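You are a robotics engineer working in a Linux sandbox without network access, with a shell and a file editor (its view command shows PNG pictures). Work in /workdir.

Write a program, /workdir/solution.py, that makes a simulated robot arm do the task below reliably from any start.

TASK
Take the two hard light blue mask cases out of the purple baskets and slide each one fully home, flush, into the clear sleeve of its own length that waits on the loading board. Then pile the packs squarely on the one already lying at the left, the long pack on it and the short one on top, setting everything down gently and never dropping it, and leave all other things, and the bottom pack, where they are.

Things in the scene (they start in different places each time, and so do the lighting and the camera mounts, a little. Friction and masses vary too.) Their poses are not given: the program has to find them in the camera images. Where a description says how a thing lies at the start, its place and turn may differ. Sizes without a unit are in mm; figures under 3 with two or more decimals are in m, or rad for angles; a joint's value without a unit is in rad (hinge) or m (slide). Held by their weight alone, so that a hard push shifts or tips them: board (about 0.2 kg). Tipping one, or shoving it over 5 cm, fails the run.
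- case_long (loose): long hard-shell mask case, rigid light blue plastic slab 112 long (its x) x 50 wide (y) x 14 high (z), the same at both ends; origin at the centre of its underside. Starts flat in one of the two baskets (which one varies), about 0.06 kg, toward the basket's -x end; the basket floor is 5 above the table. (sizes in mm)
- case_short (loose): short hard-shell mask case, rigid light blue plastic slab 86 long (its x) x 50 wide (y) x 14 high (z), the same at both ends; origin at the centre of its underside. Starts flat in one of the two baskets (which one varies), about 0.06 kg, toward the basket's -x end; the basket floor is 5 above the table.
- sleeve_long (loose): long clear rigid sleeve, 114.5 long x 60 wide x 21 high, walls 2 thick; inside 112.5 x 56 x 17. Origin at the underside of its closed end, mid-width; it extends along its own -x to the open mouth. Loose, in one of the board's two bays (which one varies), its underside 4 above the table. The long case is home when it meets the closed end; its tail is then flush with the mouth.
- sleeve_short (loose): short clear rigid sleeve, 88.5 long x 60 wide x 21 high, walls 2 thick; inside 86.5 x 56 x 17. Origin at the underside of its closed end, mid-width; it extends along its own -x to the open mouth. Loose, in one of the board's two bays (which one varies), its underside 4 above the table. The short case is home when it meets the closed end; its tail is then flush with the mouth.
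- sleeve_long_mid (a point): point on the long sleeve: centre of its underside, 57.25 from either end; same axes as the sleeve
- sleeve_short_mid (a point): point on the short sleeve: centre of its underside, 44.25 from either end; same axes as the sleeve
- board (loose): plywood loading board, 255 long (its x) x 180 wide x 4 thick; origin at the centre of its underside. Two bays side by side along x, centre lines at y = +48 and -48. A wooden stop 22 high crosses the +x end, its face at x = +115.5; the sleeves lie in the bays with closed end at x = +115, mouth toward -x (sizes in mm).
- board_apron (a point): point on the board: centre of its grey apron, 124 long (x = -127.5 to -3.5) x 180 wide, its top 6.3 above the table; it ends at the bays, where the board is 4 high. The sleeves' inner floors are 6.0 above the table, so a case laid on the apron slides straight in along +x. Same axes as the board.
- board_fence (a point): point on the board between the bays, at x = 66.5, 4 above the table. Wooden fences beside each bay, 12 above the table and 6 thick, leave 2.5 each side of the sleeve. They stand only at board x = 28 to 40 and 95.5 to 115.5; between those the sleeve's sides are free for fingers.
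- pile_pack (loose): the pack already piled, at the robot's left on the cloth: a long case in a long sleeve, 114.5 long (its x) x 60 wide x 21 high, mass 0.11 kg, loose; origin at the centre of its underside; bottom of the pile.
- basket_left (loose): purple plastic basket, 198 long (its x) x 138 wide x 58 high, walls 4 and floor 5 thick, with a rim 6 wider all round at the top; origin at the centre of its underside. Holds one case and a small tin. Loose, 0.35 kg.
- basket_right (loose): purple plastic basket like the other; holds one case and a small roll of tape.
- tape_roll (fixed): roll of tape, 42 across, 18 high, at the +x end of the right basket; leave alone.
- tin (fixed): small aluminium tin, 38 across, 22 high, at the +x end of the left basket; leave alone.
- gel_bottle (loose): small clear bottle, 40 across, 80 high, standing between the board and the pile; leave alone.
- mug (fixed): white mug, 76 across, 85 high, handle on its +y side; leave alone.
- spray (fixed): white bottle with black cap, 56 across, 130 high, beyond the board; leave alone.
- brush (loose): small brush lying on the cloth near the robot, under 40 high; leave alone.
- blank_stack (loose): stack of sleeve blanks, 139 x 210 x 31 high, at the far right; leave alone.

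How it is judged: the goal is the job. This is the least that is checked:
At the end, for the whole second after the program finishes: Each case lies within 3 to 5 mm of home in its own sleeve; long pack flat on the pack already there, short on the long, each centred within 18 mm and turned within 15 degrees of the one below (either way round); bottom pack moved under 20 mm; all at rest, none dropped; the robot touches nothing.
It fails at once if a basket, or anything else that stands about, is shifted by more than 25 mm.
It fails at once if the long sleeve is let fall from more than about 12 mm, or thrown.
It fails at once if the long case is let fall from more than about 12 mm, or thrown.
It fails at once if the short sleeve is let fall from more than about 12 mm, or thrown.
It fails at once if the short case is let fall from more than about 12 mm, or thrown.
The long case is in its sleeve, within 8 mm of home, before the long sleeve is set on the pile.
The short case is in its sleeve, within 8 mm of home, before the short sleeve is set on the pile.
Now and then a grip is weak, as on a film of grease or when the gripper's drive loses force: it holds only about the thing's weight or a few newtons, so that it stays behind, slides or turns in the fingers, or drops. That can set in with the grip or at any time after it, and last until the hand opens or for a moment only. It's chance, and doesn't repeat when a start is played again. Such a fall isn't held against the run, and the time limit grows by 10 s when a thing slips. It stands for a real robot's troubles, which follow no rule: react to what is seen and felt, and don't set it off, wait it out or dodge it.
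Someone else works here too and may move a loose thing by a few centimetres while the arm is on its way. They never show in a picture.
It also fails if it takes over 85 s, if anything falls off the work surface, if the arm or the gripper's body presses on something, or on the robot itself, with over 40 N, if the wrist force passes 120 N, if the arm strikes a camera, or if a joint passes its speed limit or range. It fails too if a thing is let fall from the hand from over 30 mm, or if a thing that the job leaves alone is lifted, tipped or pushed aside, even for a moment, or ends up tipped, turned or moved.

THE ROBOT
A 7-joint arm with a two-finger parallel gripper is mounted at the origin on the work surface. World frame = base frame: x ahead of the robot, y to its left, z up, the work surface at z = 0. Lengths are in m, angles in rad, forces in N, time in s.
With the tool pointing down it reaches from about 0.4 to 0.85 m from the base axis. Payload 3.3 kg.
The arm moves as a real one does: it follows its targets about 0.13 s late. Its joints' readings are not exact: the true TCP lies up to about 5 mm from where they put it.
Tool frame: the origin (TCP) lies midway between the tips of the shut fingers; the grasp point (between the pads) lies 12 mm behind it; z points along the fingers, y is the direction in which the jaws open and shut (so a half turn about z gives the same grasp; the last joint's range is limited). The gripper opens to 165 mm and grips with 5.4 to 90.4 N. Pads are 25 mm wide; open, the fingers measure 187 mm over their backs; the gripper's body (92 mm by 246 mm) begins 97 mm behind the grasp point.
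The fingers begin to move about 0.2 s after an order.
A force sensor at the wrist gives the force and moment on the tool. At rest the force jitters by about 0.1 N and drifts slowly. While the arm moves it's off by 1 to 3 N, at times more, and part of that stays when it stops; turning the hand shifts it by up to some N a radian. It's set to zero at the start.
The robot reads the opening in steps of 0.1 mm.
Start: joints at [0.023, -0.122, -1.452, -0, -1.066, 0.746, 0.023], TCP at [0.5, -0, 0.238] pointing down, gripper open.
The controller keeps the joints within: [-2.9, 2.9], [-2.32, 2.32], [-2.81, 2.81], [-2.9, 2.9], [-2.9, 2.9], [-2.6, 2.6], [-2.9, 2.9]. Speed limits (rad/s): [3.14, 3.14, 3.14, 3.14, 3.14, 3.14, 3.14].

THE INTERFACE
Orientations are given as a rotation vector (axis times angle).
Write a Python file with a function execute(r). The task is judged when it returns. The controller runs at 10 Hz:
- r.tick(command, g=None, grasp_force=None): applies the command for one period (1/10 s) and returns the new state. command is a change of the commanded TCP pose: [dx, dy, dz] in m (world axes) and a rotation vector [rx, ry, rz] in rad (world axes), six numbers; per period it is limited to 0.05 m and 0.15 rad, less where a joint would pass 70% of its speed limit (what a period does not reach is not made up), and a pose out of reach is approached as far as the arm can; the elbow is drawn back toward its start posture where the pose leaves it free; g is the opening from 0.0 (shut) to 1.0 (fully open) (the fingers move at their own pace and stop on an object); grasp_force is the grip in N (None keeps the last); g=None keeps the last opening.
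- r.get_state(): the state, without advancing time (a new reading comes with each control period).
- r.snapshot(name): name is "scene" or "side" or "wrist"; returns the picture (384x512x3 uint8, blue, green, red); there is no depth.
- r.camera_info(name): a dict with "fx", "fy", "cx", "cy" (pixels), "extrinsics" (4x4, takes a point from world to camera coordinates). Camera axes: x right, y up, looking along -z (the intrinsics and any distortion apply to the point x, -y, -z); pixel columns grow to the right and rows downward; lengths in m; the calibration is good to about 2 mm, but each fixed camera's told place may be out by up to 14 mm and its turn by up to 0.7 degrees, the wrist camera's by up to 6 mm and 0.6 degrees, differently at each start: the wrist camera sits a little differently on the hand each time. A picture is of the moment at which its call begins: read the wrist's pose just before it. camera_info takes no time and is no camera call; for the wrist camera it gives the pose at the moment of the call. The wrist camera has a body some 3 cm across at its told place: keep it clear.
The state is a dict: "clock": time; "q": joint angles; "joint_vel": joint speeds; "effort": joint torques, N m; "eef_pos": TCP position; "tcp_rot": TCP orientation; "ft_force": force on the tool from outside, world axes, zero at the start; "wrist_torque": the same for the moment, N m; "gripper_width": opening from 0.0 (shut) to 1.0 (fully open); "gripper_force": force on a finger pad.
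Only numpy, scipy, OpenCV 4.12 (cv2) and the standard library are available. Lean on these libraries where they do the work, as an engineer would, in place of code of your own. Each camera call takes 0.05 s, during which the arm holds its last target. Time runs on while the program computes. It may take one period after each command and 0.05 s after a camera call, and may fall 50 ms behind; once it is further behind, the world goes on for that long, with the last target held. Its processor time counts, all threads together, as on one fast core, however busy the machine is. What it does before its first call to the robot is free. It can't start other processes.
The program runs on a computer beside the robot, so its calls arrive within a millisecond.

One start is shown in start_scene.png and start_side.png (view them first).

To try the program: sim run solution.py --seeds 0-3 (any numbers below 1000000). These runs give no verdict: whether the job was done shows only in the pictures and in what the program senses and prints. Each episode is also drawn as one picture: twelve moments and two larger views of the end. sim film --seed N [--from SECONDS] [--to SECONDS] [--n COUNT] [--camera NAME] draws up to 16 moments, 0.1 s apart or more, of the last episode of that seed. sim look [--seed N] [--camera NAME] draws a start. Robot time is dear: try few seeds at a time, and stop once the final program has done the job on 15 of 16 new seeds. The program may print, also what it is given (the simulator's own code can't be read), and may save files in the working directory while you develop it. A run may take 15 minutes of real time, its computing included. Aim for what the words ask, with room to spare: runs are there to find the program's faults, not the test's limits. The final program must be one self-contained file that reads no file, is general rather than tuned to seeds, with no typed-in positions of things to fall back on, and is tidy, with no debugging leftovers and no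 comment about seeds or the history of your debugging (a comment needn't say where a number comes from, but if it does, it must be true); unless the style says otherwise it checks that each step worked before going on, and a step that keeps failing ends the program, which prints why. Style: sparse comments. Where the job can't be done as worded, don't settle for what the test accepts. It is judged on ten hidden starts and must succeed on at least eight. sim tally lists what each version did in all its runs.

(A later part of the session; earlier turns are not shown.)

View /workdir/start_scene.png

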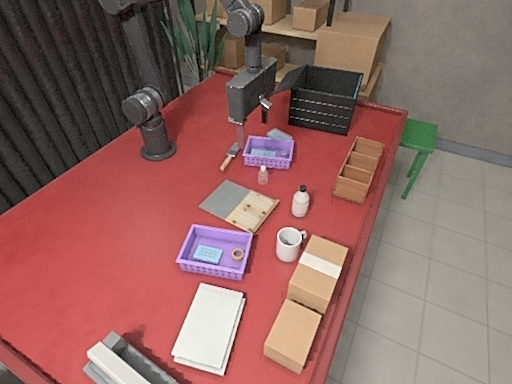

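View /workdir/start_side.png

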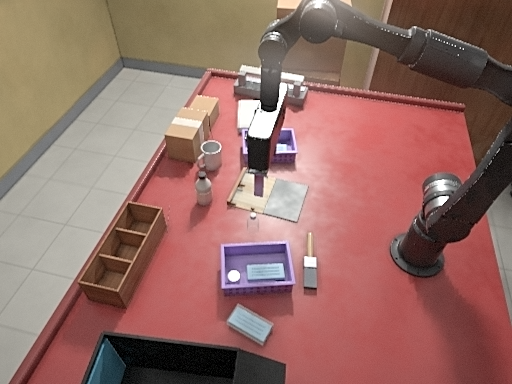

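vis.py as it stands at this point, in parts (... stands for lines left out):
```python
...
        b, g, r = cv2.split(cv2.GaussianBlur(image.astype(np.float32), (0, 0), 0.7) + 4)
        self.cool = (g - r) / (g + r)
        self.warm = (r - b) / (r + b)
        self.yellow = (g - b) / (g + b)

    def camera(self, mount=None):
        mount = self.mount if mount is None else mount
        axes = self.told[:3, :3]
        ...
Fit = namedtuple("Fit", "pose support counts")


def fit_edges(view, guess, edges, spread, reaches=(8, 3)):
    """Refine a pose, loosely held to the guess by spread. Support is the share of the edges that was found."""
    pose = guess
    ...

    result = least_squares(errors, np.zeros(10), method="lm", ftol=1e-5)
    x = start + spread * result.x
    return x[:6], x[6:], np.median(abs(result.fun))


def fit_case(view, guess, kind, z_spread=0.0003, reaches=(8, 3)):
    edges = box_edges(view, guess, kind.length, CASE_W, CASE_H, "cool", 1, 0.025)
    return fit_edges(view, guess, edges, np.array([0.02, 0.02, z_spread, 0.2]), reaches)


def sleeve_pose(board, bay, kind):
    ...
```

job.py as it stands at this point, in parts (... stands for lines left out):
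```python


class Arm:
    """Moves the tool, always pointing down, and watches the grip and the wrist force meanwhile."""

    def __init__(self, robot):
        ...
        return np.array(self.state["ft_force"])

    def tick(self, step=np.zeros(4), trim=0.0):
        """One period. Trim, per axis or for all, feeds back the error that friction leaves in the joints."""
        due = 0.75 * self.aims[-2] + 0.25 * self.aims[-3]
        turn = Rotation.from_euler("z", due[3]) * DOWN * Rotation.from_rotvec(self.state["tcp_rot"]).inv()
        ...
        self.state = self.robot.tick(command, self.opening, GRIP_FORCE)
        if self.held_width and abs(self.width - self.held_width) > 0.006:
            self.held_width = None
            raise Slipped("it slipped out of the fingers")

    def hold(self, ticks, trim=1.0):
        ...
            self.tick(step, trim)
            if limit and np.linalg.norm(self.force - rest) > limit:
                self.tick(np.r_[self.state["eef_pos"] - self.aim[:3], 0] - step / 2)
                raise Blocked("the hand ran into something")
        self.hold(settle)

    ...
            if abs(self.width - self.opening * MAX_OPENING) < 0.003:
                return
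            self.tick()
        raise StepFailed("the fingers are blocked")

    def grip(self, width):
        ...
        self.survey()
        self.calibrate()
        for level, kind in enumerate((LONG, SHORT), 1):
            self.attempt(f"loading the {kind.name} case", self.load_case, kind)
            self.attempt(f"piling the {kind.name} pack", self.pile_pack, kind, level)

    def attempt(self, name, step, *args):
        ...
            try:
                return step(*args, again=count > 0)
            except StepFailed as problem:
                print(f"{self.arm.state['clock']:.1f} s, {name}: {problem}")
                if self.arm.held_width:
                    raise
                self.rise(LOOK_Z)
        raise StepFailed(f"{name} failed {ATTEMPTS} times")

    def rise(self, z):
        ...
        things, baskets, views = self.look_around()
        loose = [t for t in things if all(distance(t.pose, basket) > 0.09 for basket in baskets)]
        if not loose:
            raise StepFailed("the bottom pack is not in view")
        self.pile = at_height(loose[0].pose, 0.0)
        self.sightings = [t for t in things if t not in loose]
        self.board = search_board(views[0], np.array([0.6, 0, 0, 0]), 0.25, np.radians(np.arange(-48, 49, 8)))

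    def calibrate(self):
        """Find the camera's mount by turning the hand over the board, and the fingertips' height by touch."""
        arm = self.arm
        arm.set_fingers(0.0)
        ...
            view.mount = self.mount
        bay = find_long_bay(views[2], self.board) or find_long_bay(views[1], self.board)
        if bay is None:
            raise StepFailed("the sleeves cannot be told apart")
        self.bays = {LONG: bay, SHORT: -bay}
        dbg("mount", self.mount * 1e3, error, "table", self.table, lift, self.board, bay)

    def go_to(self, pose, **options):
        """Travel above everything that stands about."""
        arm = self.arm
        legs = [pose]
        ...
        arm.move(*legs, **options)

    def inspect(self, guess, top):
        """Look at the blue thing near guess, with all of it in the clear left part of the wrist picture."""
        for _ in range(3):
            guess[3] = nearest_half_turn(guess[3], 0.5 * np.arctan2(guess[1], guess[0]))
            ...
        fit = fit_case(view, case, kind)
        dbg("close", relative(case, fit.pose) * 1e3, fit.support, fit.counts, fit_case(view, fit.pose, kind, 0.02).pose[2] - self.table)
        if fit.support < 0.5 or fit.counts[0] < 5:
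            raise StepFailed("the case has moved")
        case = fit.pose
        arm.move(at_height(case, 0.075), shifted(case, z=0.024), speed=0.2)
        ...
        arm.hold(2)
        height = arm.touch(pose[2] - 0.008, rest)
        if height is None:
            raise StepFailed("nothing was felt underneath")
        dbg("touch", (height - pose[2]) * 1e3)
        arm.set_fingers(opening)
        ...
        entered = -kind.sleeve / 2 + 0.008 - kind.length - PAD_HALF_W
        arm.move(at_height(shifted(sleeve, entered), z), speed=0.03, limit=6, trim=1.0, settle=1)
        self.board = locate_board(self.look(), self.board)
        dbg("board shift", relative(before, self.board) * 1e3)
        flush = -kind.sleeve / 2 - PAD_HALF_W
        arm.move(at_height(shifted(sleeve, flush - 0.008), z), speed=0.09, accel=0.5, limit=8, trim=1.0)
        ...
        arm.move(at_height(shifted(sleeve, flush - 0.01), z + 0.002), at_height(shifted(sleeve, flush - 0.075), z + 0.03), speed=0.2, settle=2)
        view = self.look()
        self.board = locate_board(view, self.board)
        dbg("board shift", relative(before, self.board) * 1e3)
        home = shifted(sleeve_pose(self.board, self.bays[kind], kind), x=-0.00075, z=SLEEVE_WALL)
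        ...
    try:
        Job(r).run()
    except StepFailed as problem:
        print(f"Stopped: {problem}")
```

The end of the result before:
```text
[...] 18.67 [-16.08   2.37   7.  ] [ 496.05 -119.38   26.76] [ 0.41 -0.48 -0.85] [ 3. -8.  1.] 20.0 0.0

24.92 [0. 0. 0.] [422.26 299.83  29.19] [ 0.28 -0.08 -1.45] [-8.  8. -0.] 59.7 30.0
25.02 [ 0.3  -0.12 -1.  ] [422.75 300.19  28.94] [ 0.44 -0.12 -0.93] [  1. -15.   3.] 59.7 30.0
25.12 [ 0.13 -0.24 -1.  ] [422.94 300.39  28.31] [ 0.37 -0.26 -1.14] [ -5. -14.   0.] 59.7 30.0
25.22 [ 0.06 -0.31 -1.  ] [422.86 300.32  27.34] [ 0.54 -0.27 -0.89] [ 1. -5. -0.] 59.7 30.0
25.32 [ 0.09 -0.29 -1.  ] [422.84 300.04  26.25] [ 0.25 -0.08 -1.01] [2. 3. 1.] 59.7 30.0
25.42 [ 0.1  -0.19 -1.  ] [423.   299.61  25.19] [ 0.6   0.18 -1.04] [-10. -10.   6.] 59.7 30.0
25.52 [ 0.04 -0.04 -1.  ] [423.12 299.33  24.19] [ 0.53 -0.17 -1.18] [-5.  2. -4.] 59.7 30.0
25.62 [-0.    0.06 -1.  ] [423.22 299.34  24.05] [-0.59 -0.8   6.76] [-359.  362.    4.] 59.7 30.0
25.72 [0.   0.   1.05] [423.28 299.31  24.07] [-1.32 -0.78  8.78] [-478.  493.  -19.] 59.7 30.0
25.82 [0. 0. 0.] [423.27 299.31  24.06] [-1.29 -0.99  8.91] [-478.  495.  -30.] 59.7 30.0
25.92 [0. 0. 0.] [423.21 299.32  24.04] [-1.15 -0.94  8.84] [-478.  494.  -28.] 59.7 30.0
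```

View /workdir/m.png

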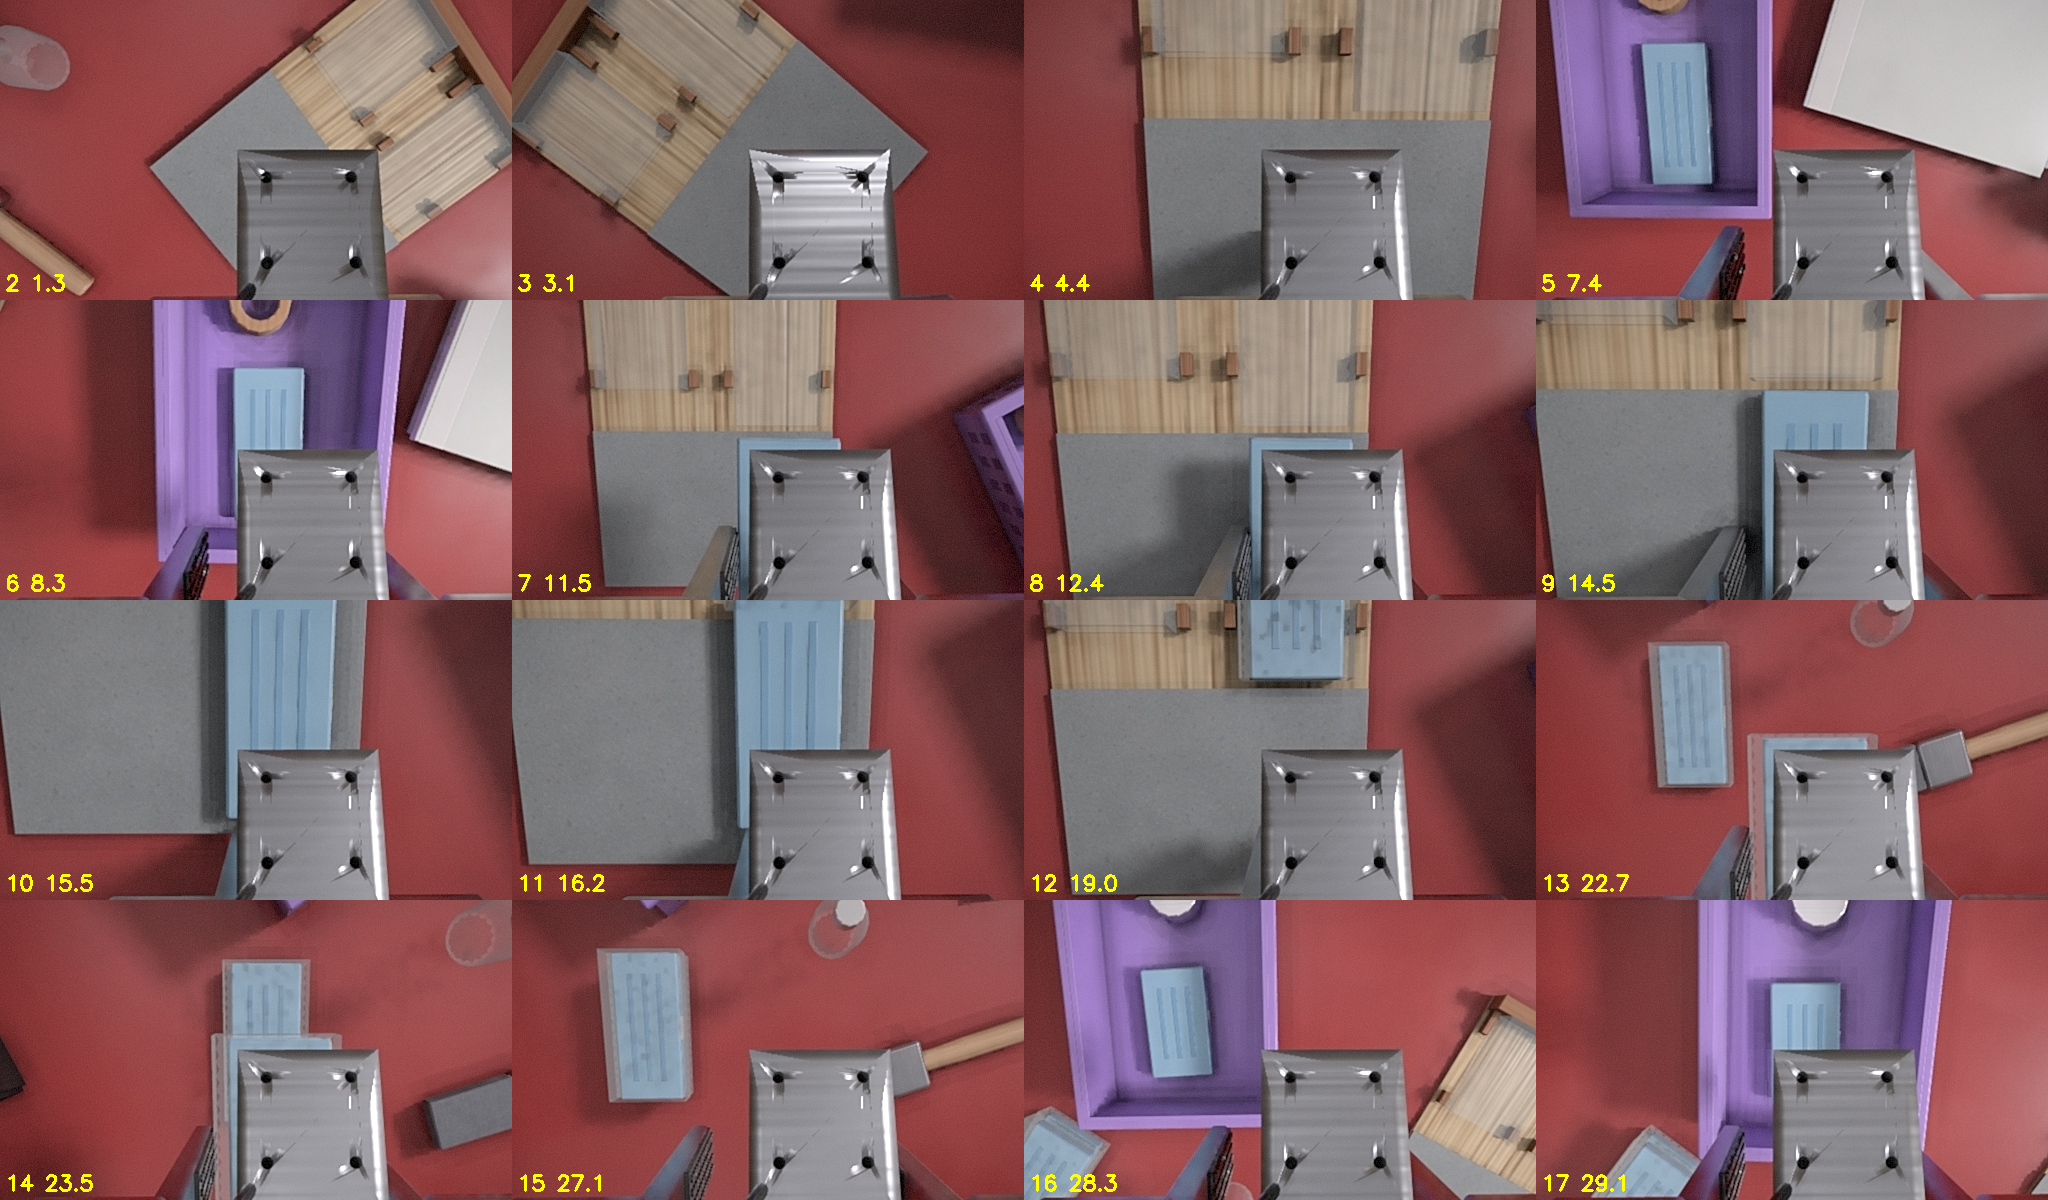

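```bash
cd /workdir; python3 - <<'E'
s=open('vis.py').read()
s=s.replace('''        self.yellow = (g - b) / (g + b)
''','''        self.yellow = (g - b) / (g + b)
        self.cyan = np.maximum(self.cool, -0.04)
''')
s=s.replace('''def fit_case(view, guess, kind, z_spread=0.0003, reaches=(8, 3)):
    edges = box_edges(view, guess, kind.length, CASE_W, CASE_H, "cool", 1, 0.025)
    return fit_edges(view, guess, edges, np.array([0.02, 0.02, z_spread, 0.2]), reaches)
''','''def fit_case(view, guess, kind, z_spread=0.0003, yaw_spread=0.2, layer="cool", reach=8):
    edges = box_edges(view, guess, kind.length, CASE_W, CASE_H, layer, 1, 0.025)
    return fit_edges(view, guess, edges, np.array([0.02, 0.02, z_spread, yaw_spread]), (reach, 3))


def protrusion(view, case, kind):
    """How far a case sticks out of its sleeve, signed along its x: the bare end is a deeper blue."""
    along = np.arange(0.002 - kind.length / 2, kind.length / 2 - 0.002, 0.001)
    x, y = np.meshgrid(along, np.linspace(-0.02, 0.02, 21))
    pixels = view.project(place(case, np.dstack([x, y, np.full_like(x, CASE_H)])))
    profile = np.median(view.sample(view.warm, pixels), axis=0)
    splits = range(3, len(along) - 3)
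    split = min(splits, key=lambda k: k * profile[:k].var() + (len(along) - k) * profile[k:].var())
    step = profile[:split].mean() - profile[split:].mean()
    return 0.0 if abs(step) < 0.035 else np.sign(step) * kind.length / 2 - along[split]
''')
s=s.replace("def fit_edges(view, guess, edges, spread, reaches=(8, 3)):","def fit_edges(view, guess, edges, spread, reaches):")
s=s.replace('''    return x[:6], x[6:], np.median(abs(result.fun))''','''    if np.percentile(abs(result.fun), 80) > 0.8 or np.linalg.norm(x[:3]) > 0.012:
        raise StepFailed("the views of the board disagree")
    return x[:6], x[6:]''')
open('vis.py','w').write(s)
E
cat > job.py <<'E'


# ---------------------------------------------------------------- arm

MAX_OPENING = 0.165
PAD_HALF_W = 0.0125
FIRM_GRIP, LIGHT_GRIP = 30.0, 6.0
DOWN = Rotation.from_rotvec([0, np.pi, 0])


class Blocked(StepFailed):
    pass


class Arm:
    """Moves the tool, always pointing down, and watches the grip and the wrist force meanwhile."""

    def __init__(self, robot):
        self.robot = robot
        self.state = robot.get_state()
        self.aims = [np.r_[self.state["eef_pos"], 0.0]] * 3
        self.opening = MAX_OPENING
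        self.grip_force = FIRM_GRIP
        self.held = None

    @property
    def aim(self):
        return self.aims[-1]

    @property
    def width(self):
        return self.state["gripper_width"] * MAX_OPENING

    @property
    def force(self):
        return np.array(self.state["ft_force"])

    def tick(self, step=np.zeros(4), trim=0.0):
        """One period. Trim, per axis or for all, feeds back the error that friction leaves in the joints."""
        due = 0.75 * self.aims[-2] + 0.25 * self.aims[-3]
        turn = Rotation.from_euler("z", due[3]) * DOWN * Rotation.from_rotvec(self.state["tcp_rot"]).inv()
        error = np.r_[due[:3] - self.state["eef_pos"], turn.as_rotvec()]
        command = np.r_[step[:3], 0, 0, step[3]] + 0.35 * error * trim
        self.aims = self.aims[-2:] + [self.aim + step]
        self.state = self.robot.tick(command, self.opening / MAX_OPENING, self.grip_force)
        if self.held and self.width < self.held[1] - 0.006:
            self.held = None
            raise StepFailed("it slipped out of the fingers")

    def hold(self, ticks):
        for _ in range(ticks):
            self.tick(trim=float(np.allclose(self.aims[0], self.aim, atol=0.003)))

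    def move(self, *poses, speed=0.4, settle=0, limit=None):
        """Go through the poses with rounded corners. With a force limit, track closely and stop at that force."""
        accel = 0.7 if self.held else 1.2
        steps, start = np.zeros((0, 4)), self.aim
        for pose in poses:
            leg, start = pose - start, pose
            span, turn = np.linalg.norm(leg[:3]), abs(leg[3])
            cruise = int(np.ceil(10 * max(span / speed, turn / 1.3, np.sqrt(span / accel), 0.1)))
            ramp = int(np.ceil(10 * max(10 * span / cruise / accel, 10 * turn / cruise / 4, 0.1)))
            shares = np.convolve(np.ones(cruise), np.hanning(ramp + 2)[1:-1])
            overlap = min(2, len(steps) // 2, len(shares) // 2)
            steps = np.vstack([steps, np.zeros((len(shares) - overlap, 4))])
            steps[-len(shares):] += np.outer(shares / shares.sum(), leg)
        rest = self.force
        for step in steps:
            self.tick(step, float(limit is not None))
            if limit and np.linalg.norm(self.force - rest) > limit:
                self.tick(np.r_[self.state["eef_pos"] - self.aim[:3], 0] - step / 2)
                raise Blocked("the hand ran into something")
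        self.hold(settle)

    def touch(self, lowest, force, speed=0.007):
        """Creep down until the upward force is reached, then ease off. Returns the height of the touch."""
        while self.force[2] < force:
            if self.aim[2] < lowest:
                raise StepFailed("nothing was felt underneath")
            self.tick(np.array([0, 0, -speed / 10, 0]), trim=np.array([1, 1, 0, 1, 1, 1]))
        height = self.state["eef_pos"][2]
        self.tick(np.array([0, 0, height + 0.0006 - self.aim[2], 0]))
        return height

    def set_fingers(self, width):
        self.held = None
        self.opening = width

    def await_fingers(self):
        for _ in range(12):
            if abs(self.width - self.opening) < 0.002:
                return
            self.tick()
        raise StepFailed("the fingers are blocked")

    def squeeze(self, width, tolerance):
        self.set_fingers(0.0)
        self.grip_force = FIRM_GRIP
        for count in range(15):
            before = self.width
            self.tick()
            if count >= 3 and abs(self.width - before) < 0.0003:
                break
        found = self.width
        if abs(found - width) > tolerance:
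            self.set_fingers(min(max(found, width) + 0.012, MAX_OPENING))
            self.hold(4)
            raise StepFailed(f"the fingers closed to {found * 1000:.0f} mm, not {width * 1000:.0f} mm")

    def grip(self, length, width):
        self.squeeze(width, 0.004)
        self.held = (length, width)


# ---------------------------------------------------------------- job

TRAVEL_Z = 0.11
LOOK_Z = 0.14
CASE_OPENING = CASE_W + 0.018
PACK_OPENING = SLEEVE_W + 0.016
PUSH_OPENING = 0.020
CASE_TIP_Z = 0.004
PACK_TIP_Z = 0.006
LEAD_IN = 0.005
OVERTRAVEL = 0.0017
ATTEMPTS = 4


class Job:
    def __init__(self, robot):
        self.robot = robot
        self.arm = Arm(robot)
        self.mount = np.zeros(6)
        self.masks = None
        self.table = 0.0
        self.board = None
        self.bays = {}
        self.pile = None
        self.baskets = []
        self.sightings = []
        self.last_place = None

    def run(self):
        self.attempt("surveying the table", self.survey)
        self.attempt("calibrating the hand", self.calibrate)
        for level, kind in enumerate((LONG, SHORT), 1):
            self.attempt(f"loading the {kind.name} case", self.load_case, kind)
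            self.attempt(f"piling the {kind.name} pack", self.pile_pack, kind, level)
        print("Both packs are piled.")

    def attempt(self, name, step, *args):
        for count in range(ATTEMPTS):
            try:
                if count:
                    self.arm.move(at_height(self.arm.aim, max(LOOK_Z, self.arm.aim[2])), settle=2)
                return step(*args, again=count > 0)
            except StepFailed as problem:
                print(f"{self.arm.state['clock']:.1f} s, {name}: {problem}")
        raise StepFailed(f"{name} failed {ATTEMPTS} times")

    def go_to(self, pose, **options):
        """Travel above everything that stands about."""
        arm = self.arm
        legs = [at_height(pose, max(pose[2], TRAVEL_Z))]
        if arm.aim[2] < TRAVEL_Z - 0.01:
            legs.insert(0, at_height(arm.aim, TRAVEL_Z))
        if pose[2] < TRAVEL_Z:
            legs.append(pose)
        arm.move(*legs, **options)

    # Looking

    def look(self):
        arm = self.arm
        info = self.robot.camera_info("wrist")
        image = self.robot.snapshot("wrist")
        self.masks = self.masks or hand_masks(image)
        view = View(image, info, self.mount, self.masks[int(arm.width > 0.025)].copy())
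        if arm.held:
            x, y = np.array(arm.held) / 2 + 0.003
            corners = [(a, b, c) for a in (-x, x) for b in (-y, y) for c in (-PACK_TIP_Z, SLEEVE_H)]
            cv2.fillConvexPoly(view.free, cv2.convexHull(view.project(place(arm.aim, corners)).astype(np.int32)), 0)
        return view

    def look_around(self):
        """Blue things within reach in the fixed cameras, the best seen first. Also notes the baskets."""
        views = [View(self.robot.snapshot(name), self.robot.camera_info(name)) for name in ("scene", "side")]
        self.baskets += [b.pose for v in views for b in v.blobs(v.purple(), 0.04, 0.008)]
        blobs = [b for v in views for b in v.blobs(v.blue(), 0.018, 0.0007)
                 if b.length < 0.18 and 0.3 < np.hypot(*b.pose[:2]) < 0.85]
        things = []
        for blob in sorted(blobs, key=lambda b: -b.length * b.width):
            if all(distance(blob.pose, other.pose) > 0.045 for other in things):
                things.append(blob)
        return things, views[0]

    def in_basket(self, pose):
        return any(distance(pose, basket) < 0.09 for basket in self.baskets)

    def survey(self, again):
        if again:
            self.arm.move(shifted(self.arm.aim, y=-0.06), settle=2)
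        things, scene = self.look_around()
        loose = [t for t in things if not self.in_basket(t.pose)]
        if not loose:
            raise StepFailed("the bottom pack is not in view")
        self.pile = at_height(loose[0].pose, 0.0)
        self.sightings = [t for t in things if t not in loose]
        self.board = search_board(scene, np.array([0.6, 0, 0, 0]), 0.25, np.radians(np.arange(-48, 49, 8)))

    def calibrate(self, again):
        """Find the camera's mount by turning the hand over the board, and the fingertips' height by touch."""
        arm = self.arm
        arm.set_fingers(0.0)
        spot = at_height(shifted(self.board, x=-0.06), 0.0)
        views, boards = [], []
        for z, turn in ((0.13, 0.9), (0.10, -0.9), (APRON_TOP + 0.009, 0.0)):
            arm.move(shifted(spot, z=z, yaw=turn), settle=3)
            views.append(self.look())
            self.board = locate_board(views[-1], self.board)
            boards.append(self.board)
        mount, self.board = calibrate_mount(views, boards)
        self.table = arm.touch(APRON_TOP - 0.010, arm.force[2] + 2, speed=0.01) - APRON_TOP
        mount[:3] += (self.table - self.board[2]) * views[-1].told[2, :3]
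        self.board[2] = self.table
        self.mount[:] = mount
        bay = find_long_bay(views[2], self.board) or find_long_bay(views[1], self.board)
        if bay is None:
            raise StepFailed("the sleeves cannot be told apart")
        self.bays = {LONG: bay, SHORT: -bay}
        dbg("mount", self.mount * 1e3, "table", self.table, self.board, bay)

    def inspect(self, guess, z):
        """Look at the blue thing near guess, with all of it in the clear left part of the wrist picture."""
        guess = guess.copy()
        for _ in range(3):
            guess[3] = nearest_half_turn(guess[3], 0.5 * np.arctan2(guess[1], guess[0]))
            self.go_to(at_height(shifted(guess, x=-0.06, y=-0.105), LOOK_Z), settle=3)
            view = self.look()
            blobs = [b for b in view.blobs(view.blue(), z, 0.0004) if distance(b.pose, guess) < 0.1]
            if not blobs:
                break
            blob = min(blobs, key=lambda b: distance(b.pose, guess))
            blob.pose[3] = nearest_half_turn(blob.pose[3], guess[3])
            if blob.whole:
                return view, blob
            guess[:2] += 1.5 * (blob.pose[:2] - guess[:2])
        return None, None

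    def support_height(self, pose):
        x, y = relative(self.board, pose)[:2]
        if abs(x) < BOARD_HALF_L and abs(y) < BOARD_HALF_W:
            return self.table + (APRON_TOP if x < APRON_END else BOARD_TOP)
        return self.table + BASKET_FLOOR * self.in_basket(pose)

    def find_case(self, kind, again, raised=0.0):
        """The pose of a case, wherever it lies off the pile. A sleeve raises it above its support."""
        guesses = [t.pose for t in sorted(self.sightings, key=lambda t: abs(t.length - kind.length))]
        if again:
            things = [t.pose for t in self.look_around()[0] if distance(t.pose, self.pile) > 0.05]
            guesses = sorted(things, key=lambda pose: distance(pose, self.arm.aim))
            if self.last_place is not None:
                guesses.insert(int(any(distance(g, self.arm.aim) < 0.15 for g in guesses)), self.last_place)
        for guess in guesses + self.baskets[:2]:
            view, blob = self.inspect(guess, self.support_height(guess) + CASE_H)
            if blob and abs(blob.length / blob.width - kind.length / CASE_W) < 0.27:
                flat = at_height(blob.pose, self.support_height(blob.pose) + raised)
                layer = "cyan" if raised else "cool"
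                fit, free = (fit_case(view, flat, kind, spread, layer=layer) for spread in (0.0003, 0.02))
                dbg("case", blob, fit, free.pose[2] - flat[2], free.support)
                if free.pose[2] > flat[2] + 0.010 and free.support >= fit.support:
                    fit = free
                if fit.support > 0.5:
                    self.last_place = fit.pose
                    return view, fit.pose
        raise StepFailed("it was not found")

    def find_sleeve(self, view, kind):
        self.board = locate_board(view, self.board)
        nominal = sleeve_pose(self.board, self.bays[kind], kind)
        fit = fit_sleeve(view, nominal, kind)
        offset = relative(nominal, fit.pose)
        dbg("board", self.board, "sleeve", offset * 1e3, fit.support, fit.counts)
        if min(fit.counts[0], fit.counts[2]) < 6:
            return nominal
        return shifted(nominal, y=np.clip(offset[1], -0.0025, 0.0025), yaw=offset[3])

    # Taking and setting down

    def take(self, pose, length, width, height, tip):
        """Lower the open fingers round a thing and grip it."""
        self.arm.move(shifted(pose, z=height + 0.006), speed=0.2, settle=2)
        self.arm.move(shifted(pose, z=tip), speed=0.035, limit=6)
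        self.arm.grip(length, width)

    def set_down(self, pose, opening):
        """Lower what is held until it rests, with the tool at about pose, and let go."""
        arm = self.arm
        rest, lowest = arm.force[2], pose[2] - 0.008
        try:
            arm.move(shifted(pose, z=0.004), speed=0.035, limit=5)
        except Blocked:
            pass
        arm.hold(2)
        height = arm.touch(lowest, rest + 1.5)
        dbg("touch", (height - pose[2]) * 1e3)
        if height > pose[2] + 0.005:
            # It may have turned in the fingers; a light grip lets the support level it.
            arm.grip_force = LIGHT_GRIP
            arm.hold(3)
            height = arm.touch(lowest, rest + 8, speed=0.015)
            arm.grip_force = FIRM_GRIP
            if height > pose[2] + 0.007:
                raise Blocked("something is in the way underneath")
        arm.set_fingers(opening)
        arm.await_fingers()

    # Loading

    def load_case(self, kind, again):
        arm = self.arm
        lead_in = LEAD_IN + (0.025 if arm.held else 0.0)
        if not arm.held:
            arm.set_fingers(CASE_OPENING)
            case = self.find_case(kind, again)[1]
            if self.entered(kind, case):
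                return self.push_home(kind, self.approach_tail(kind, case))
            self.pick_case(kind, case)
        self.push_home(kind, self.lay_on_apron(kind, lead_in))

    def entered(self, kind, case):
        x, y, z, yaw = relative(sleeve_pose(self.board, self.bays[kind], kind), case)
        inside = 0.002 - (kind.sleeve + kind.length) / 2 < x < 0.008
        return inside and abs(y) < 0.008 and z < 0.01 and abs(nearest_half_turn(yaw, 0.0)) < 0.1

    def approach_tail(self, kind, case):
        """Bring the hand behind a case that is in its sleeve's mouth; returns the case and the sleeve."""
        case = np.r_[case[:3], nearest_half_turn(case[3], self.board[3])]
        self.go_to(shifted(case, x=-kind.length / 2 - 0.085, z=0.09), settle=3)
        sleeve = self.find_sleeve(self.look(), kind)
        self.arm.move(shifted(case, x=-kind.length / 2 - PAD_HALF_W - 0.008, z=0.03), speed=0.2)
        return case, sleeve

    def pick_case(self, kind, case):
        arm = self.arm
        self.go_to(shifted(case, x=-0.04, z=0.075), settle=3)
        fit = fit_case(self.look(), case, kind)
        dbg("close", relative(case, fit.pose) * 1e3, fit.support, fit.counts)
        if fit.support < 0.5 or fit.counts[0] < 5:
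            raise StepFailed("the case has moved")
        arm.move(at_height(fit.pose, arm.aim[2] - 0.01), speed=0.2)
        self.take(fit.pose, kind.length, CASE_W, CASE_H, CASE_TIP_Z)

    def lay_on_apron(self, kind, lead_in):
        """Lay the held case in line with its sleeve, just short of the mouth; returns the case and the sleeve."""
        arm = self.arm
        start = -kind.sleeve / 2 - lead_in - kind.length / 2
        self.go_to(at_height(shifted(self.board, -0.07, self.bays[kind]), TRAVEL_Z), settle=3)
        spot = shifted(self.find_sleeve(self.look(), kind), start)
        arm.move(at_height(spot, self.table + 0.036), speed=0.2, settle=3)
        spot = at_height(shifted(self.find_sleeve(self.look(), kind), start), self.table + APRON_TOP)
        self.last_place = spot
        for _ in range(3):
            self.set_down(shifted(spot, z=CASE_TIP_Z), CASE_OPENING)
            arm.move(shifted(spot, x=kind.length / 2 - 0.08, z=CASE_TIP_Z), speed=0.15, settle=3)
            view = self.look()
            sleeve = self.find_sleeve(view, kind)
            fit = fit_case(view, spot, kind, yaw_spread=0.02, reach=12)
            nose = relative(shifted(sleeve, -kind.sleeve / 2), shifted(fit.pose, kind.length / 2))
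            dbg("nose", nose * 1e3, fit.support, fit.counts)
            if fit.counts[0] < 5 or fit.counts[1] + fit.counts[3] < 6 or abs(nose[1]) > 0.012:
                raise StepFailed("the case is not in front of its sleeve")
            if abs(nose[1]) < 0.0018 and abs(nose[3]) < 0.04 and nose[0] > -0.012:
                return fit.pose, sleeve
            arm.move(shifted(spot, z=CASE_TIP_Z), speed=0.15, settle=2)
            arm.grip(kind.length, CASE_W)
            spot = np.r_[shifted(spot, -LEAD_IN - nose[0], -nose[1])[:3], sleeve[3]]
            arm.move(shifted(arm.aim, z=0.005), shifted(spot, z=CASE_TIP_Z + 0.005), speed=0.05, settle=2)
        raise StepFailed("the case would not line up with its sleeve")

    def push_home(self, kind, lined_up):
        arm = self.arm
        case, sleeve = lined_up
        tail = relative(sleeve, case)[0] - kind.length / 2
        mouth = -kind.sleeve / 2

        def pusher(x, lift=0.0):
            return at_height(shifted(sleeve, x - PAD_HALF_W), self.table + APRON_TOP + CASE_TIP_Z + lift)

        arm.move(pusher(tail - 0.004, arm.aim[2] - pusher(0)[2]), speed=0.15)
        arm.set_fingers(PUSH_OPENING)
        arm.move(pusher(tail - 0.004), speed=0.05, limit=6, settle=2)
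        arm.await_fingers()
        if tail < mouth - kind.length + 0.002:
            before = locate_board(self.look(), self.board)
            arm.move(pusher(mouth - kind.length + 0.007), speed=0.025, limit=6, settle=1)
            self.board = locate_board(self.look(), before)
            dbg("board shift", relative(before, self.board) * 1e3)
            if distance(before, self.board) > 0.003:
                arm.move(shifted(arm.aim, x=-0.004))
                raise StepFailed("the case caught on the sleeve's mouth")
        for _ in range(3):
            arm.move(pusher(mouth - 0.008), speed=0.07, limit=8)
            arm.move(pusher(mouth + OVERTRAVEL), speed=0.015, limit=8, settle=2)
            arm.move(pusher(mouth - 0.01), pusher(mouth - 0.075, 0.03), speed=0.2, settle=3)
            gap = self.gap_to_home(kind)
            if gap < 0.0015:
                return
            sleeve = sleeve_pose(self.board, self.bays[kind], kind)
            arm.move(pusher(mouth - gap - 0.006), speed=0.1, settle=2)
            mouth += 0.001
        raise StepFailed("the case would not go home")

    def gap_to_home(self, kind):
        view = self.look()
        self.board = locate_board(view, self.board)
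        pack = self.last_place = sleeve_pose(self.board, self.bays[kind], kind)
        home = shifted(pack, x=(kind.sleeve - kind.length) / 2 - SLEEVE_WALL, z=SLEEVE_WALL)
        fit = fit_case(view, home, kind, yaw_spread=0.02, layer="cyan", reach=14)
        dbg("home", relative(home, fit.pose) * 1e3, fit.support, fit.counts, self.board)
        if fit.counts[2] < 6:
            raise StepFailed("the case's tail is not at the sleeve's mouth")
        return -relative(home, fit.pose)[0]

    # Piling

    def pile_pack(self, kind, level, again):
        arm = self.arm
        if not arm.held:
            pack = self.recover_pack(kind) if again else self.last_place
            self.take_pack(kind, pack)
        self.find_pile(level)
        arm.move(shifted(self.pile, z=0.035), speed=0.2, settle=2)
        self.last_place = self.pile
        self.set_down(shifted(self.pile, z=PACK_TIP_Z), PACK_OPENING)
        if not self.pile_is_square(kind, level):
            self.go_to(shifted(self.pile, z=0.05))
            self.take_pack(kind, self.pile)
            raise StepFailed("the pack did not lie squarely")

    def take_pack(self, kind, pack):
        arm = self.arm
        arm.set_fingers(PACK_OPENING)
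        arm.move(at_height(pack, max(arm.aim[2], pack[2] + SLEEVE_H + 0.01)), speed=0.25)
        arm.await_fingers()
        self.take(pack, kind.sleeve, SLEEVE_W, SLEEVE_H, PACK_TIP_Z)

    def recover_pack(self, kind):
        """Find a pack that got away and seat its case again; returns its pose, with the hand near above it."""
        arm = self.arm
        arm.set_fingers(PACK_OPENING)
        view, case = self.find_case(kind, True, raised=SLEEVE_WALL)
        if self.entered(kind, case):
            self.push_home(kind, self.approach_tail(kind, case))
            return self.last_place
        out = protrusion(view, case, kind)
        dbg("protrusion", out)
        pack = shifted(case, x=-out / 2, z=-SLEEVE_WALL)
        across = np.r_[pack[:3], nearest_half_turn(pack[3] + np.pi / 2, np.arctan2(pack[1], pack[0]))]
        opening = min(kind.sleeve + abs(out) + 0.018, MAX_OPENING)
        arm.set_fingers(opening)
        self.go_to(shifted(across, z=SLEEVE_H + 0.01), settle=2)
        arm.move(shifted(across, z=PACK_TIP_Z), speed=0.035, limit=6)
        arm.squeeze(kind.sleeve, 0.0015)
        arm.set_fingers(kind.sleeve + 0.012)
        arm.await_fingers()
        arm.move(at_height(across, TRAVEL_Z), at_height(pack, TRAVEL_Z))
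        return pack

    def find_pile(self, level):
        """Locate the top of the pile, first all of it from the side and then from over its centre line."""
        top = self.table + level * SLEEVE_H
        blob = self.inspect(self.pile, top - SLEEVE_H / 2)[1]
        if blob is None:
            raise StepFailed("the pile is not where it was")
        dbg("pile", blob, relative(self.pile, blob.pose) * 1e3)
        self.pile = at_height(blob.pose, top)
        self.go_to(shifted(self.pile, x=-0.045, z=0.06), settle=3)
        case = shifted(self.pile, z=SLEEVE_WALL - SLEEVE_H)
        fit = fit_case(self.look(), case, LONG, yaw_spread=0.005, layer="cyan", reach=10)
        dbg("pile2", relative(case, fit.pose) * 1e3, fit.support, fit.counts)
        if min(fit.counts[[0, 1, 3]]) < 4:
            raise StepFailed("the pile has moved")
        self.pile = shifted(self.pile, y=relative(case, fit.pose)[1])

    def pile_is_square(self, kind, level):
        blob = self.inspect(self.pile, self.pile[2] + 0.005)[1]
        if blob is None:
            raise StepFailed("the pile is not where it was")
        dbg("piled", blob, relative(self.pile, blob.pose) * 1e3)
        return distance(blob.pose, self.pile) < 0.008 and blob.length < LONG.length + 0.008 and blob.width < SLEEVE_W + 0.003


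def execute(r):
    try:
        Job(r).run()
    except StepFailed as problem:
        print(f"Stopped: {problem}")
E
cat vis.py job.py tail.py > dev.py; sim run dev.py --seeds 1-4 | cut -c1-260
```

```text
seed 1: ran (49.06 s, 0.06 s of it while the program computed)
  peaks (forces smoothed over 0.04 s; joint_speed as a share of its limit): {'wrist_N': 9.56, 'joint_speed': 0.49}
  printed:
      6.4 mount [ 2.4291  0.5197  1.2151  6.6761 -4.4454 -0.3907] table -0.0019 [ 0.5852 -0.0677 -0.0019  0.0797] -0.048
      9.2 case Blob(pose=([ 0.3839, -0.3903,  0.0171, -0.239 ]), length=0.10963011533021927, width=0.04999995231628418, whole=np.True_) Fit(pose=([ 0.3841, -0.389 ,  0.003 , -0.2399]), support=(0.6981132075471698), counts=([16, 37, 16,  5])) -0.0073 0.8491
     10.4 close [ 0.4935 -0.383   0.0014  1.7349] 1.0 [16 15  0 15]
     14.5 board [ 0.5847 -0.0675 -0.0011  0.0804] sleeve [ 0.4495  0.3101  0.0327 -0.3198] 1.0 [23 20 23]
     15.5 board [ 0.5849 -0.0675 -0.0017  0.0802] sleeve [ 0.0139  0.2306  0.0234 -0.9304] 1.0 [20  0 20]
     17.1 touch 0.8587
     18.1 board [ 0.5849 -0.0671 -0.0017  0.082 ] sleeve [-0.0282 -0.0616 -0.0055 -1.6274] 1.0 [10 20 10]
     18.1 nose [-4.8757  0.8288  2.0797 -1.6623] 1.0 [16  8  0  8]
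     20.0 board shift [-0.6211 -0.492  -1.2948 -1.4161]
     23.3 home [0. 0. 0. 0.] 0.0 [0. 0. 0. 0.] [ 0.5849 -0.0671 -0.0018  0.0806]
    23.2 s, loading the long case: the case's tail is not at the sleeve's mouth
     25.0 case Blob(pose=([ 0.6454, -0.1114,  0.0161,  0.1064]), length=0.11142097413539886, width=0.050426773726940155, whole=np.True_) Fit(pose=([ 0.6495, -0.111 ,  0.0021,  0.0961]), support=(0.36792452830188677), counts=([16, 23,  0,  0])) 0.0164 0.4245
     25.5 case Blob(pose=([ 0.6452, -0.1115,  0.0161,  0.1001]), length=0.11266198009252548, width=0.05005975440144539, whole=np.True_) Fit(pose=([ 0.6457, -0.1113,  0.0021,  0.1014]), support=(0.29245283018867924), counts=([ 6, 25,  0,  0])) 0.0164 0.4528
    32.3 s, loading the long case: it was not found
     34.9 case Blob(pose=([ 0.6455, -0.1116,  0.0161,  0.0995]), length=0.112058125436306, width=0.050494275987148285, whole=np.True_) Fit(pose=([ 0.6494, -0.111 ,  0.0021,  0.0949]), support=(0.36792452830188677), counts=([16, 23,  0,  0])) 0.0283 0.4906
     35.3 case Blob(pose=([ 0.6457, -0.1115,  0.0161,  0.0965]), length=0.11170527338981628, width=0.04996752738952637, whole=np.True_) Fit(pose=([ 0.6493, -0.1109,  0.0021,  0.0963]), support=(0.37735849056603776), counts=([16, 24,  0,  0])) 0.0165 0.434
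    40.0 s, loading the long case: it was not found
     42.6 case Blob(pose=([ 0.6455, -0.1116,  0.0161,  0.1003]), length=0.11206360906362534, width=0.05052850395441055, whole=np.True_) Fit(pose=([ 0.6495, -0.111 ,  0.0021,  0.0965]), support=(0.36792452830188677), counts=([16, 23,  0,  0])) 0.0283 0.4717
     43.0 case Blob(pose=([ 0.6456, -0.1116,  0.0161,  0.0973]), length=0.11181627213954926, width=0.05055637285113335, whole=np.True_) Fit(pose=([ 0.6493, -0.1109,  0.0021,  0.0974]), support=(0.4056603773584906), counts=([16, 27,  0,  0])) 0.0163 0.4057
    47.7 s, loading the long case: it was not found
    Stopped: loading the long case failed 4 times
    log 005_3a89
seed 2: ran (58.16 s, 0.06 s of it while the program computed)
  peaks (forces smoothed over 0.04 s; joint_speed as a share of its limit): {'wrist_N': 10.61, 'joint_speed': 0.45}
  printed:
      6.2 mount [-1.2772  2.2659  3.0033  4.2738  2.5963  0.4509] table -0.0021 [ 0.5072 -0.0468 -0.0021 -0.1297] -0.048
      8.2 case Blob(pose=([ 0.4957, -0.3085,  0.0169,  0.1171]), length=0.11119402199983597, width=0.05223795026540756, whole=np.True_) Fit(pose=([ 0.4957, -0.307 ,  0.003 ,  0.1133]), support=(1.0), counts=([16, 37, 16, 37])) 0.0018 1.0
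      9.3 close [-0.2244 -0.2738  0.0394  5.2482] 0.9792 [16 16  0 15]
     13.3 board [ 0.507  -0.0465 -0.0012 -0.1304] sleeve [1.0453 0.1332 0.0432 0.3774] 0.7941 [15 20 19]
     14.2 board [ 0.5071 -0.0465 -0.0019 -0.1308] sleeve [-0.0171  0.1742  0.0391  0.6114] 0.881 [16  0 21]
     15.8 touch 0.8251
     16.9 board [ 0.5072 -0.0464 -0.0023 -0.1305] sleeve [0.9444 0.1676 0.0189 0.7719] 0.95 [ 8 20 10]
     16.9 nose [-4.7645  0.2374  2.5037 -4.1009] 0.7955 [16 19  0  0]
     18.8 board shift [-0.5447 -0.1199 -0.5012 -3.1393]
     22.0 home [ 1.0424  0.5062 -0.031   1.5205] 0.85 [ 0 12 16  6] [ 0.5072 -0.0464 -0.002  -0.1295]
     27.4 pile Blob(pose=([0.362 , 0.3863, 0.0084, 0.3168]), length=0.11108991503715515, width=0.05103779956698418, whole=np.True_) [-26.8609 -12.0504   8.424  -20.6069]
     28.8 pile2 [ 0.0091 -0.4398 -0.0335 -0.3942] 0.9773 [15 14  0 14]
     30.9 touch 2.4579
     32.5 piled Blob(pose=([0.3629, 0.387 , 0.0239, 0.3172]), length=0.11230821907520294, width=0.05664405599236488, whole=np.True_) [1.106  0.7966 5.     0.4896]
     33.7 case Blob(pose=([0.559 , 0.2726, 0.0169, 0.083 ]), length=0.08423688262701035, width=0.04948987066745758, whole=np.True_) Fit(pose=([0.5593, 0.2735, 0.0029, 0.0854]), support=(0.9659090909090909), counts=([16, 28, 16, 25])) -0.0012 0.9773
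     34.7 close [ 0.0646  0.1367  0.0104 -2.0312] 1.0 [16 12  0 12]
     38.9 board [ 0.507  -0.0468 -0.0011 -0.1294] sleeve [ 1.2921 -0.2734  0.0191  0.1339] 0.94 [12 20 15]
     39.9 board [ 0.5075 -0.047  -0.0014 -0.1289] sleeve [ 0.3797 -0.0287 -0.0287 -0.461 ] 0.72 [20  2 14]
     41.4 touch 0.6408
     42.6 board [ 0.5073 -0.0471 -0.0015 -0.1298] sleeve [ 0.4936  0.0011 -0.004  -0.4283] 0.875 [ 7 19  9]
     42.6 nose [-4.6255 -0.1464  1.6464  0.6264] 0.9706 [16  9  0  8]
     44.2 board shift [ 0.1704  0.0553 -0.0068  0.1292]
     47.1 home [ 1.1473  0.0594 -0.0328 -3.4938] 0.725 [ 0 12 16  1] [ 0.5072 -0.047  -0.0018 -0.1296]
     51.6 pile Blob(pose=([0.3633, 0.3853, 0.0294, 0.3183]), length=0.11079726368188858, width=0.055532943457365036, whole=np.True_) [ 0.9505 -0.8405 10.5     1.5338]
     52.7 pile2 [-0.4896  1.4812 -0.043  -0.4159] 1.0 [16 18  0 18]
     55.3 touch -1.0014
     56.9 piled Blob(pose=([0.3641, 0.3846, 0.0449, 0.3067]), length=0.1051880419254303, width=0.05971219018101692, whole=np.True_) [  0.5298  -2.4333   5.     -11.6254]
    Both packs are piled.
    log 007_f437
seed 3: ran (58.72 s, 0.07 s of it while the program computed)
  peaks (forces smoothed over 0.04 s; joint_speed as a share of its limit): {'wrist_N': 10.2, 'joint_speed': 0.46}
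  printed:
      6.3 mount [-1.8186 -1.6174 -1.2479  6.3762 -6.42   -1.558 ] table -0.002 [ 0.5521 -0.0386 -0.002   0.0309] -0.048
      7.8 case Blob(pose=([ 0.5997,  0.2277,  0.017 , -0.0126]), length=0.11046916991472244, width=0.04989463463425636, whole=np.True_) Fit(pose=([ 0.5996,  0.2289,  0.003 , -0.0111]), support=(0.6698113207547169), counts=([16, 37, 16,  2])) -0.0089 0.8491
      8.8 close [0.6172 0.0453 0.0069 3.8641] 1.0 [16 13  0 13]
     13.1 board [ 0.5518 -0.0384 -0.0014  0.0306] sleeve [0.4636 0.3152 0.0235 0.3518] 0.9375 [18 20 22]
     14.0 board [ 0.5517 -0.0383 -0.002   0.0281] sleeve [ 0.0076  0.3601 -0.0004  0.0777] 0.8974 [16  0 19]
     15.7 touch 0.5658
     16.8 board [ 0.5519 -0.0381 -0.002   0.033 ] sleeve [ 0.1865  0.2585 -0.0204 -0.1101] 0.9737 [ 8 20  9]
     16.8 nose [-4.9019  0.3892  2.3811 -3.3364] 0.878 [16 18  0  2]
     18.6 board shift [-0.2129 -0.2862 -0.503  -2.9756]
     21.8 home [ 1.0611  0.6417 -0.0327 -0.7314] 0.9737 [ 0 11 16 10] [ 0.552  -0.0382 -0.002   0.0323]
     26.5 pile Blob(pose=([0.3004, 0.3098, 0.0085, 0.6245]), length=0.1106724739074707, width=0.05058010295033455, whole=np.True_) [-9.7948 -0.1467  8.5306  3.5509]
     27.7 pile2 [-0.1824 -1.1597 -0.0335 -0.3795] 0.9762 [15 13  0 13]
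     30.3 touch -1.1988
     32.0 piled Blob(pose=([0.301 , 0.3102, 0.024 , 0.6246]), length=0.1121220514178276, width=0.05589025467634201, whole=np.True_) [0.6879 1.1137 5.     0.009 ]
     34.2 case Blob(pose=([ 0.4409, -0.3424,  0.017 , -0.2118]), length=0.08497992902994156, width=0.05011220648884773, whole=np.True_) Fit(pose=([ 0.4411, -0.3412,  0.003 , -0.2109]), support=(0.7840909090909091), counts=([16, 27, 16, 10])) -0.0027 0.8295
     35.4 close [ 0.048  -0.6174  0.0131  8.189 ] 1.0 [16  8  0  8]
     39.6 board [ 0.5524 -0.0388 -0.0014  0.0327] sleeve [ 0.3789 -0.0635  0.0024  0.0165] 0.8913 [10 18 13]
     40.7 board [ 0.5528 -0.0391 -0.0018  0.032 ] sleeve [ 0.0024  0.0989 -0.0289 -1.3669] 0.8222 [17  0 20]
     42.2 touch 0.7
     43.3 board [ 0.5525 -0.039  -0.0018  0.0323] sleeve [ 0.0375  0.2069 -0.0199  0.5381] 0.9211 [ 6 20  9]
     43.3 nose [-4.9787 -0.7232  2.1114 -4.844 ] 0.9655 [16  7  0  5]
     44.9 board shift [ 0.1328 -0.0979  0.0016 -0.7391]
     47.9 home [ 0.8971  0.2636 -0.0378  5.2242] 0.7895 [ 0 11 16  3] [ 0.5527 -0.0389 -0.0016  0.0306]
     52.1 pile Blob(pose=([0.302 , 0.3088, 0.0295, 0.6257]), length=0.11115185916423798, width=0.05480354651808739, whole=np.True_) [ 0.7301 -0.5703 10.5     1.1742]
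     53.3 pile2 [-0.7255  0.9917 -0.0378 -0.2794] 1.0 [16 15  0 15]
     55.9 touch -1.3014
     57.4 piled Blob(pose=([0.3024, 0.3083, 0.045 , 0.6245]), length=0.10444427281618118, width=0.058983080089092255, whole=np.True_) [ 0.0054 -1.6819  5.     -1.2148]
    Both packs are piled.
    log 006_02ee
seed 4: ran (62.92 s, 0.07 s of it while the program computed)
  peaks (forces smoothed over 0.04 s; joint_speed as a share of its limit): {'wrist_N': 10.35, 'joint_speed': 0.45}
  printed:
      6.2 mount [-1.2899 -4.3122  5.274   6.5597 -3.2461 -0.9014] table -0.002 [ 0.5533 -0.0401 -0.002  -0.1232] -0.048
      8.3 case Blob(pose=([ 0.5117, -0.3236,  0.017 ,  0.1223]), length=0.11135224252939224, width=0.05054844543337822, whole=np.True_) Fit(pose=([ 0.5115, -0.322 ,  0.0029,  0.1246]), support=(0.9433962264150944), counts=([16, 37, 16, 31])) -0.0028 0.9151
      9.4 close [ 0.6425 -1.088   0.0219  7.5117] 1.0 [16 11  0 11]
    11.7 s, loading the long case: it slipped out of the fingers
     13.5 case Blob(pose=([ 0.5118, -0.3227,  0.017 ,  0.1351]), length=0.11046642065048218, width=0.05077953264117241, whole=np.True_) Fit(pose=([ 0.5113, -0.3213,  0.0029,  0.1386]), support=(0.9905660377358491), counts=([16, 37, 16, 36])) -0.0019 1.0
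     14.6 close [ 0.629  -0.9286  0.0232  5.1279] 1.0 [16 11  0 11]
     18.7 board [ 0.5527 -0.0399 -0.0011 -0.1227] sleeve [ 0.8733  0.7614  0.0523 -0.0121] 0.6562 [18 20  4]
     19.6 board [ 0.5528 -0.04   -0.0018 -0.123 ] sleeve [-0.0457  0.4939  0.0689  0.6322] 0.7368 [15  0 13]
     21.2 touch 0.7669
     22.3 board [ 0.5529 -0.0396 -0.0022 -0.1223] sleeve [0.5816 0.2026 0.0404 0.4231] 0.9474 [ 7 20  9]
     22.3 nose [-5.0627  0.671   2.4747 -4.4035] 0.8 [16  8  0  0]
     24.2 board shift [-0.4947 -0.1298  0.072   0.8922]
     27.4 home [ 0.7391  2.4286 -0.024   0.8675] 0.7632 [ 0 11 16  2] [ 0.553  -0.0397 -0.002  -0.1214]
     32.0 pile Blob(pose=([0.4113, 0.3368, 0.0085, 0.2031]), length=0.11041470617055893, width=0.05044380947947502, whole=np.True_) [-3.8831 -6.0083  8.4768 -1.4704]
     33.2 pile2 [ 0.4176 -0.684  -0.0314 -0.4348] 1.0 [16 13  0 13]
     35.8 touch -1.0278
     37.5 piled Blob(pose=([0.4112, 0.3366, 0.024 , 0.2064]), length=0.11160063743591309, width=0.05551817640662193, whole=np.True_) [-0.0981  0.5116  5.      3.2835]
     38.7 case Blob(pose=([0.6287, 0.2187, 0.017 , 0.1013]), length=0.08432111144065857, width=0.04956382140517235, whole=np.True_) Fit(pose=([0.6286, 0.2198, 0.0029, 0.099 ]), support=(0.8181818181818182), counts=([16, 28, 16, 12])) -0.0038 0.9659
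     39.8 close [ 1.4117 -0.1206 -0.0035  3.3877] 1.0 [16  8  0  8]
     43.8 board [ 0.5538 -0.0403 -0.001  -0.1214] sleeve [ 0.7573 -0.2928  0.0261 -0.4653] 0.8478 [10 18 11]
     44.9 board [ 0.5543 -0.0409 -0.0015 -0.1223] sleeve [ 0.0285 -0.3117  0.0309 -1.2056] 0.8571 [17  0 19]
     46.4 touch 0.4866
     47.5 board [ 0.5541 -0.0407 -0.0015 -0.1215] sleeve [ 0.349   0.0105 -0.0117 -1.2348] 0.9211 [ 6 20  9]
     47.5 nose [-4.8903 -0.6794  1.764   2.7666] 0.7857 [16  6  0  0]
     49.1 board shift [ 0.1451 -0.1281 -0.0134 -0.5013]
     52.1 home [ 1.2817  0.5304 -0.0273 -0.2758] 0.7105 [ 0 10 16  1] [ 0.5542 -0.0405 -0.0017 -0.1227]
     56.3 pile Blob(pose=([0.4117, 0.3351, 0.0295, 0.2052]), length=0.10971320420503616, width=0.0544595941901207, whole=np.True_) [ 0.0836 -1.0631 10.5     2.0904]
     57.5 pile2 [ 0.2436  1.1089 -0.0309 -0.256 ] 1.0 [16 13  0 13]
     60.1 touch -1.126
     61.6 piled Blob(pose=([0.4122, 0.3342, 0.045 , 0.2052]), length=0.10455790162086487, width=0.05883614718914032, whole=np.True_) [ 0.3063 -2.0515  5.     -0.0483]
    Both packs are piled.
    log 008_3217
seed 1 drawn, picture: /workdir/pics/film_10_1.png
seed 2 drawn, picture: /workdir/pics/film_10_2.png
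seed 3 drawn, picture: /workdir/pics/film_10_3.png
seed 4 drawn, picture: /workdir/pics/film_10_4.png
4 run
```

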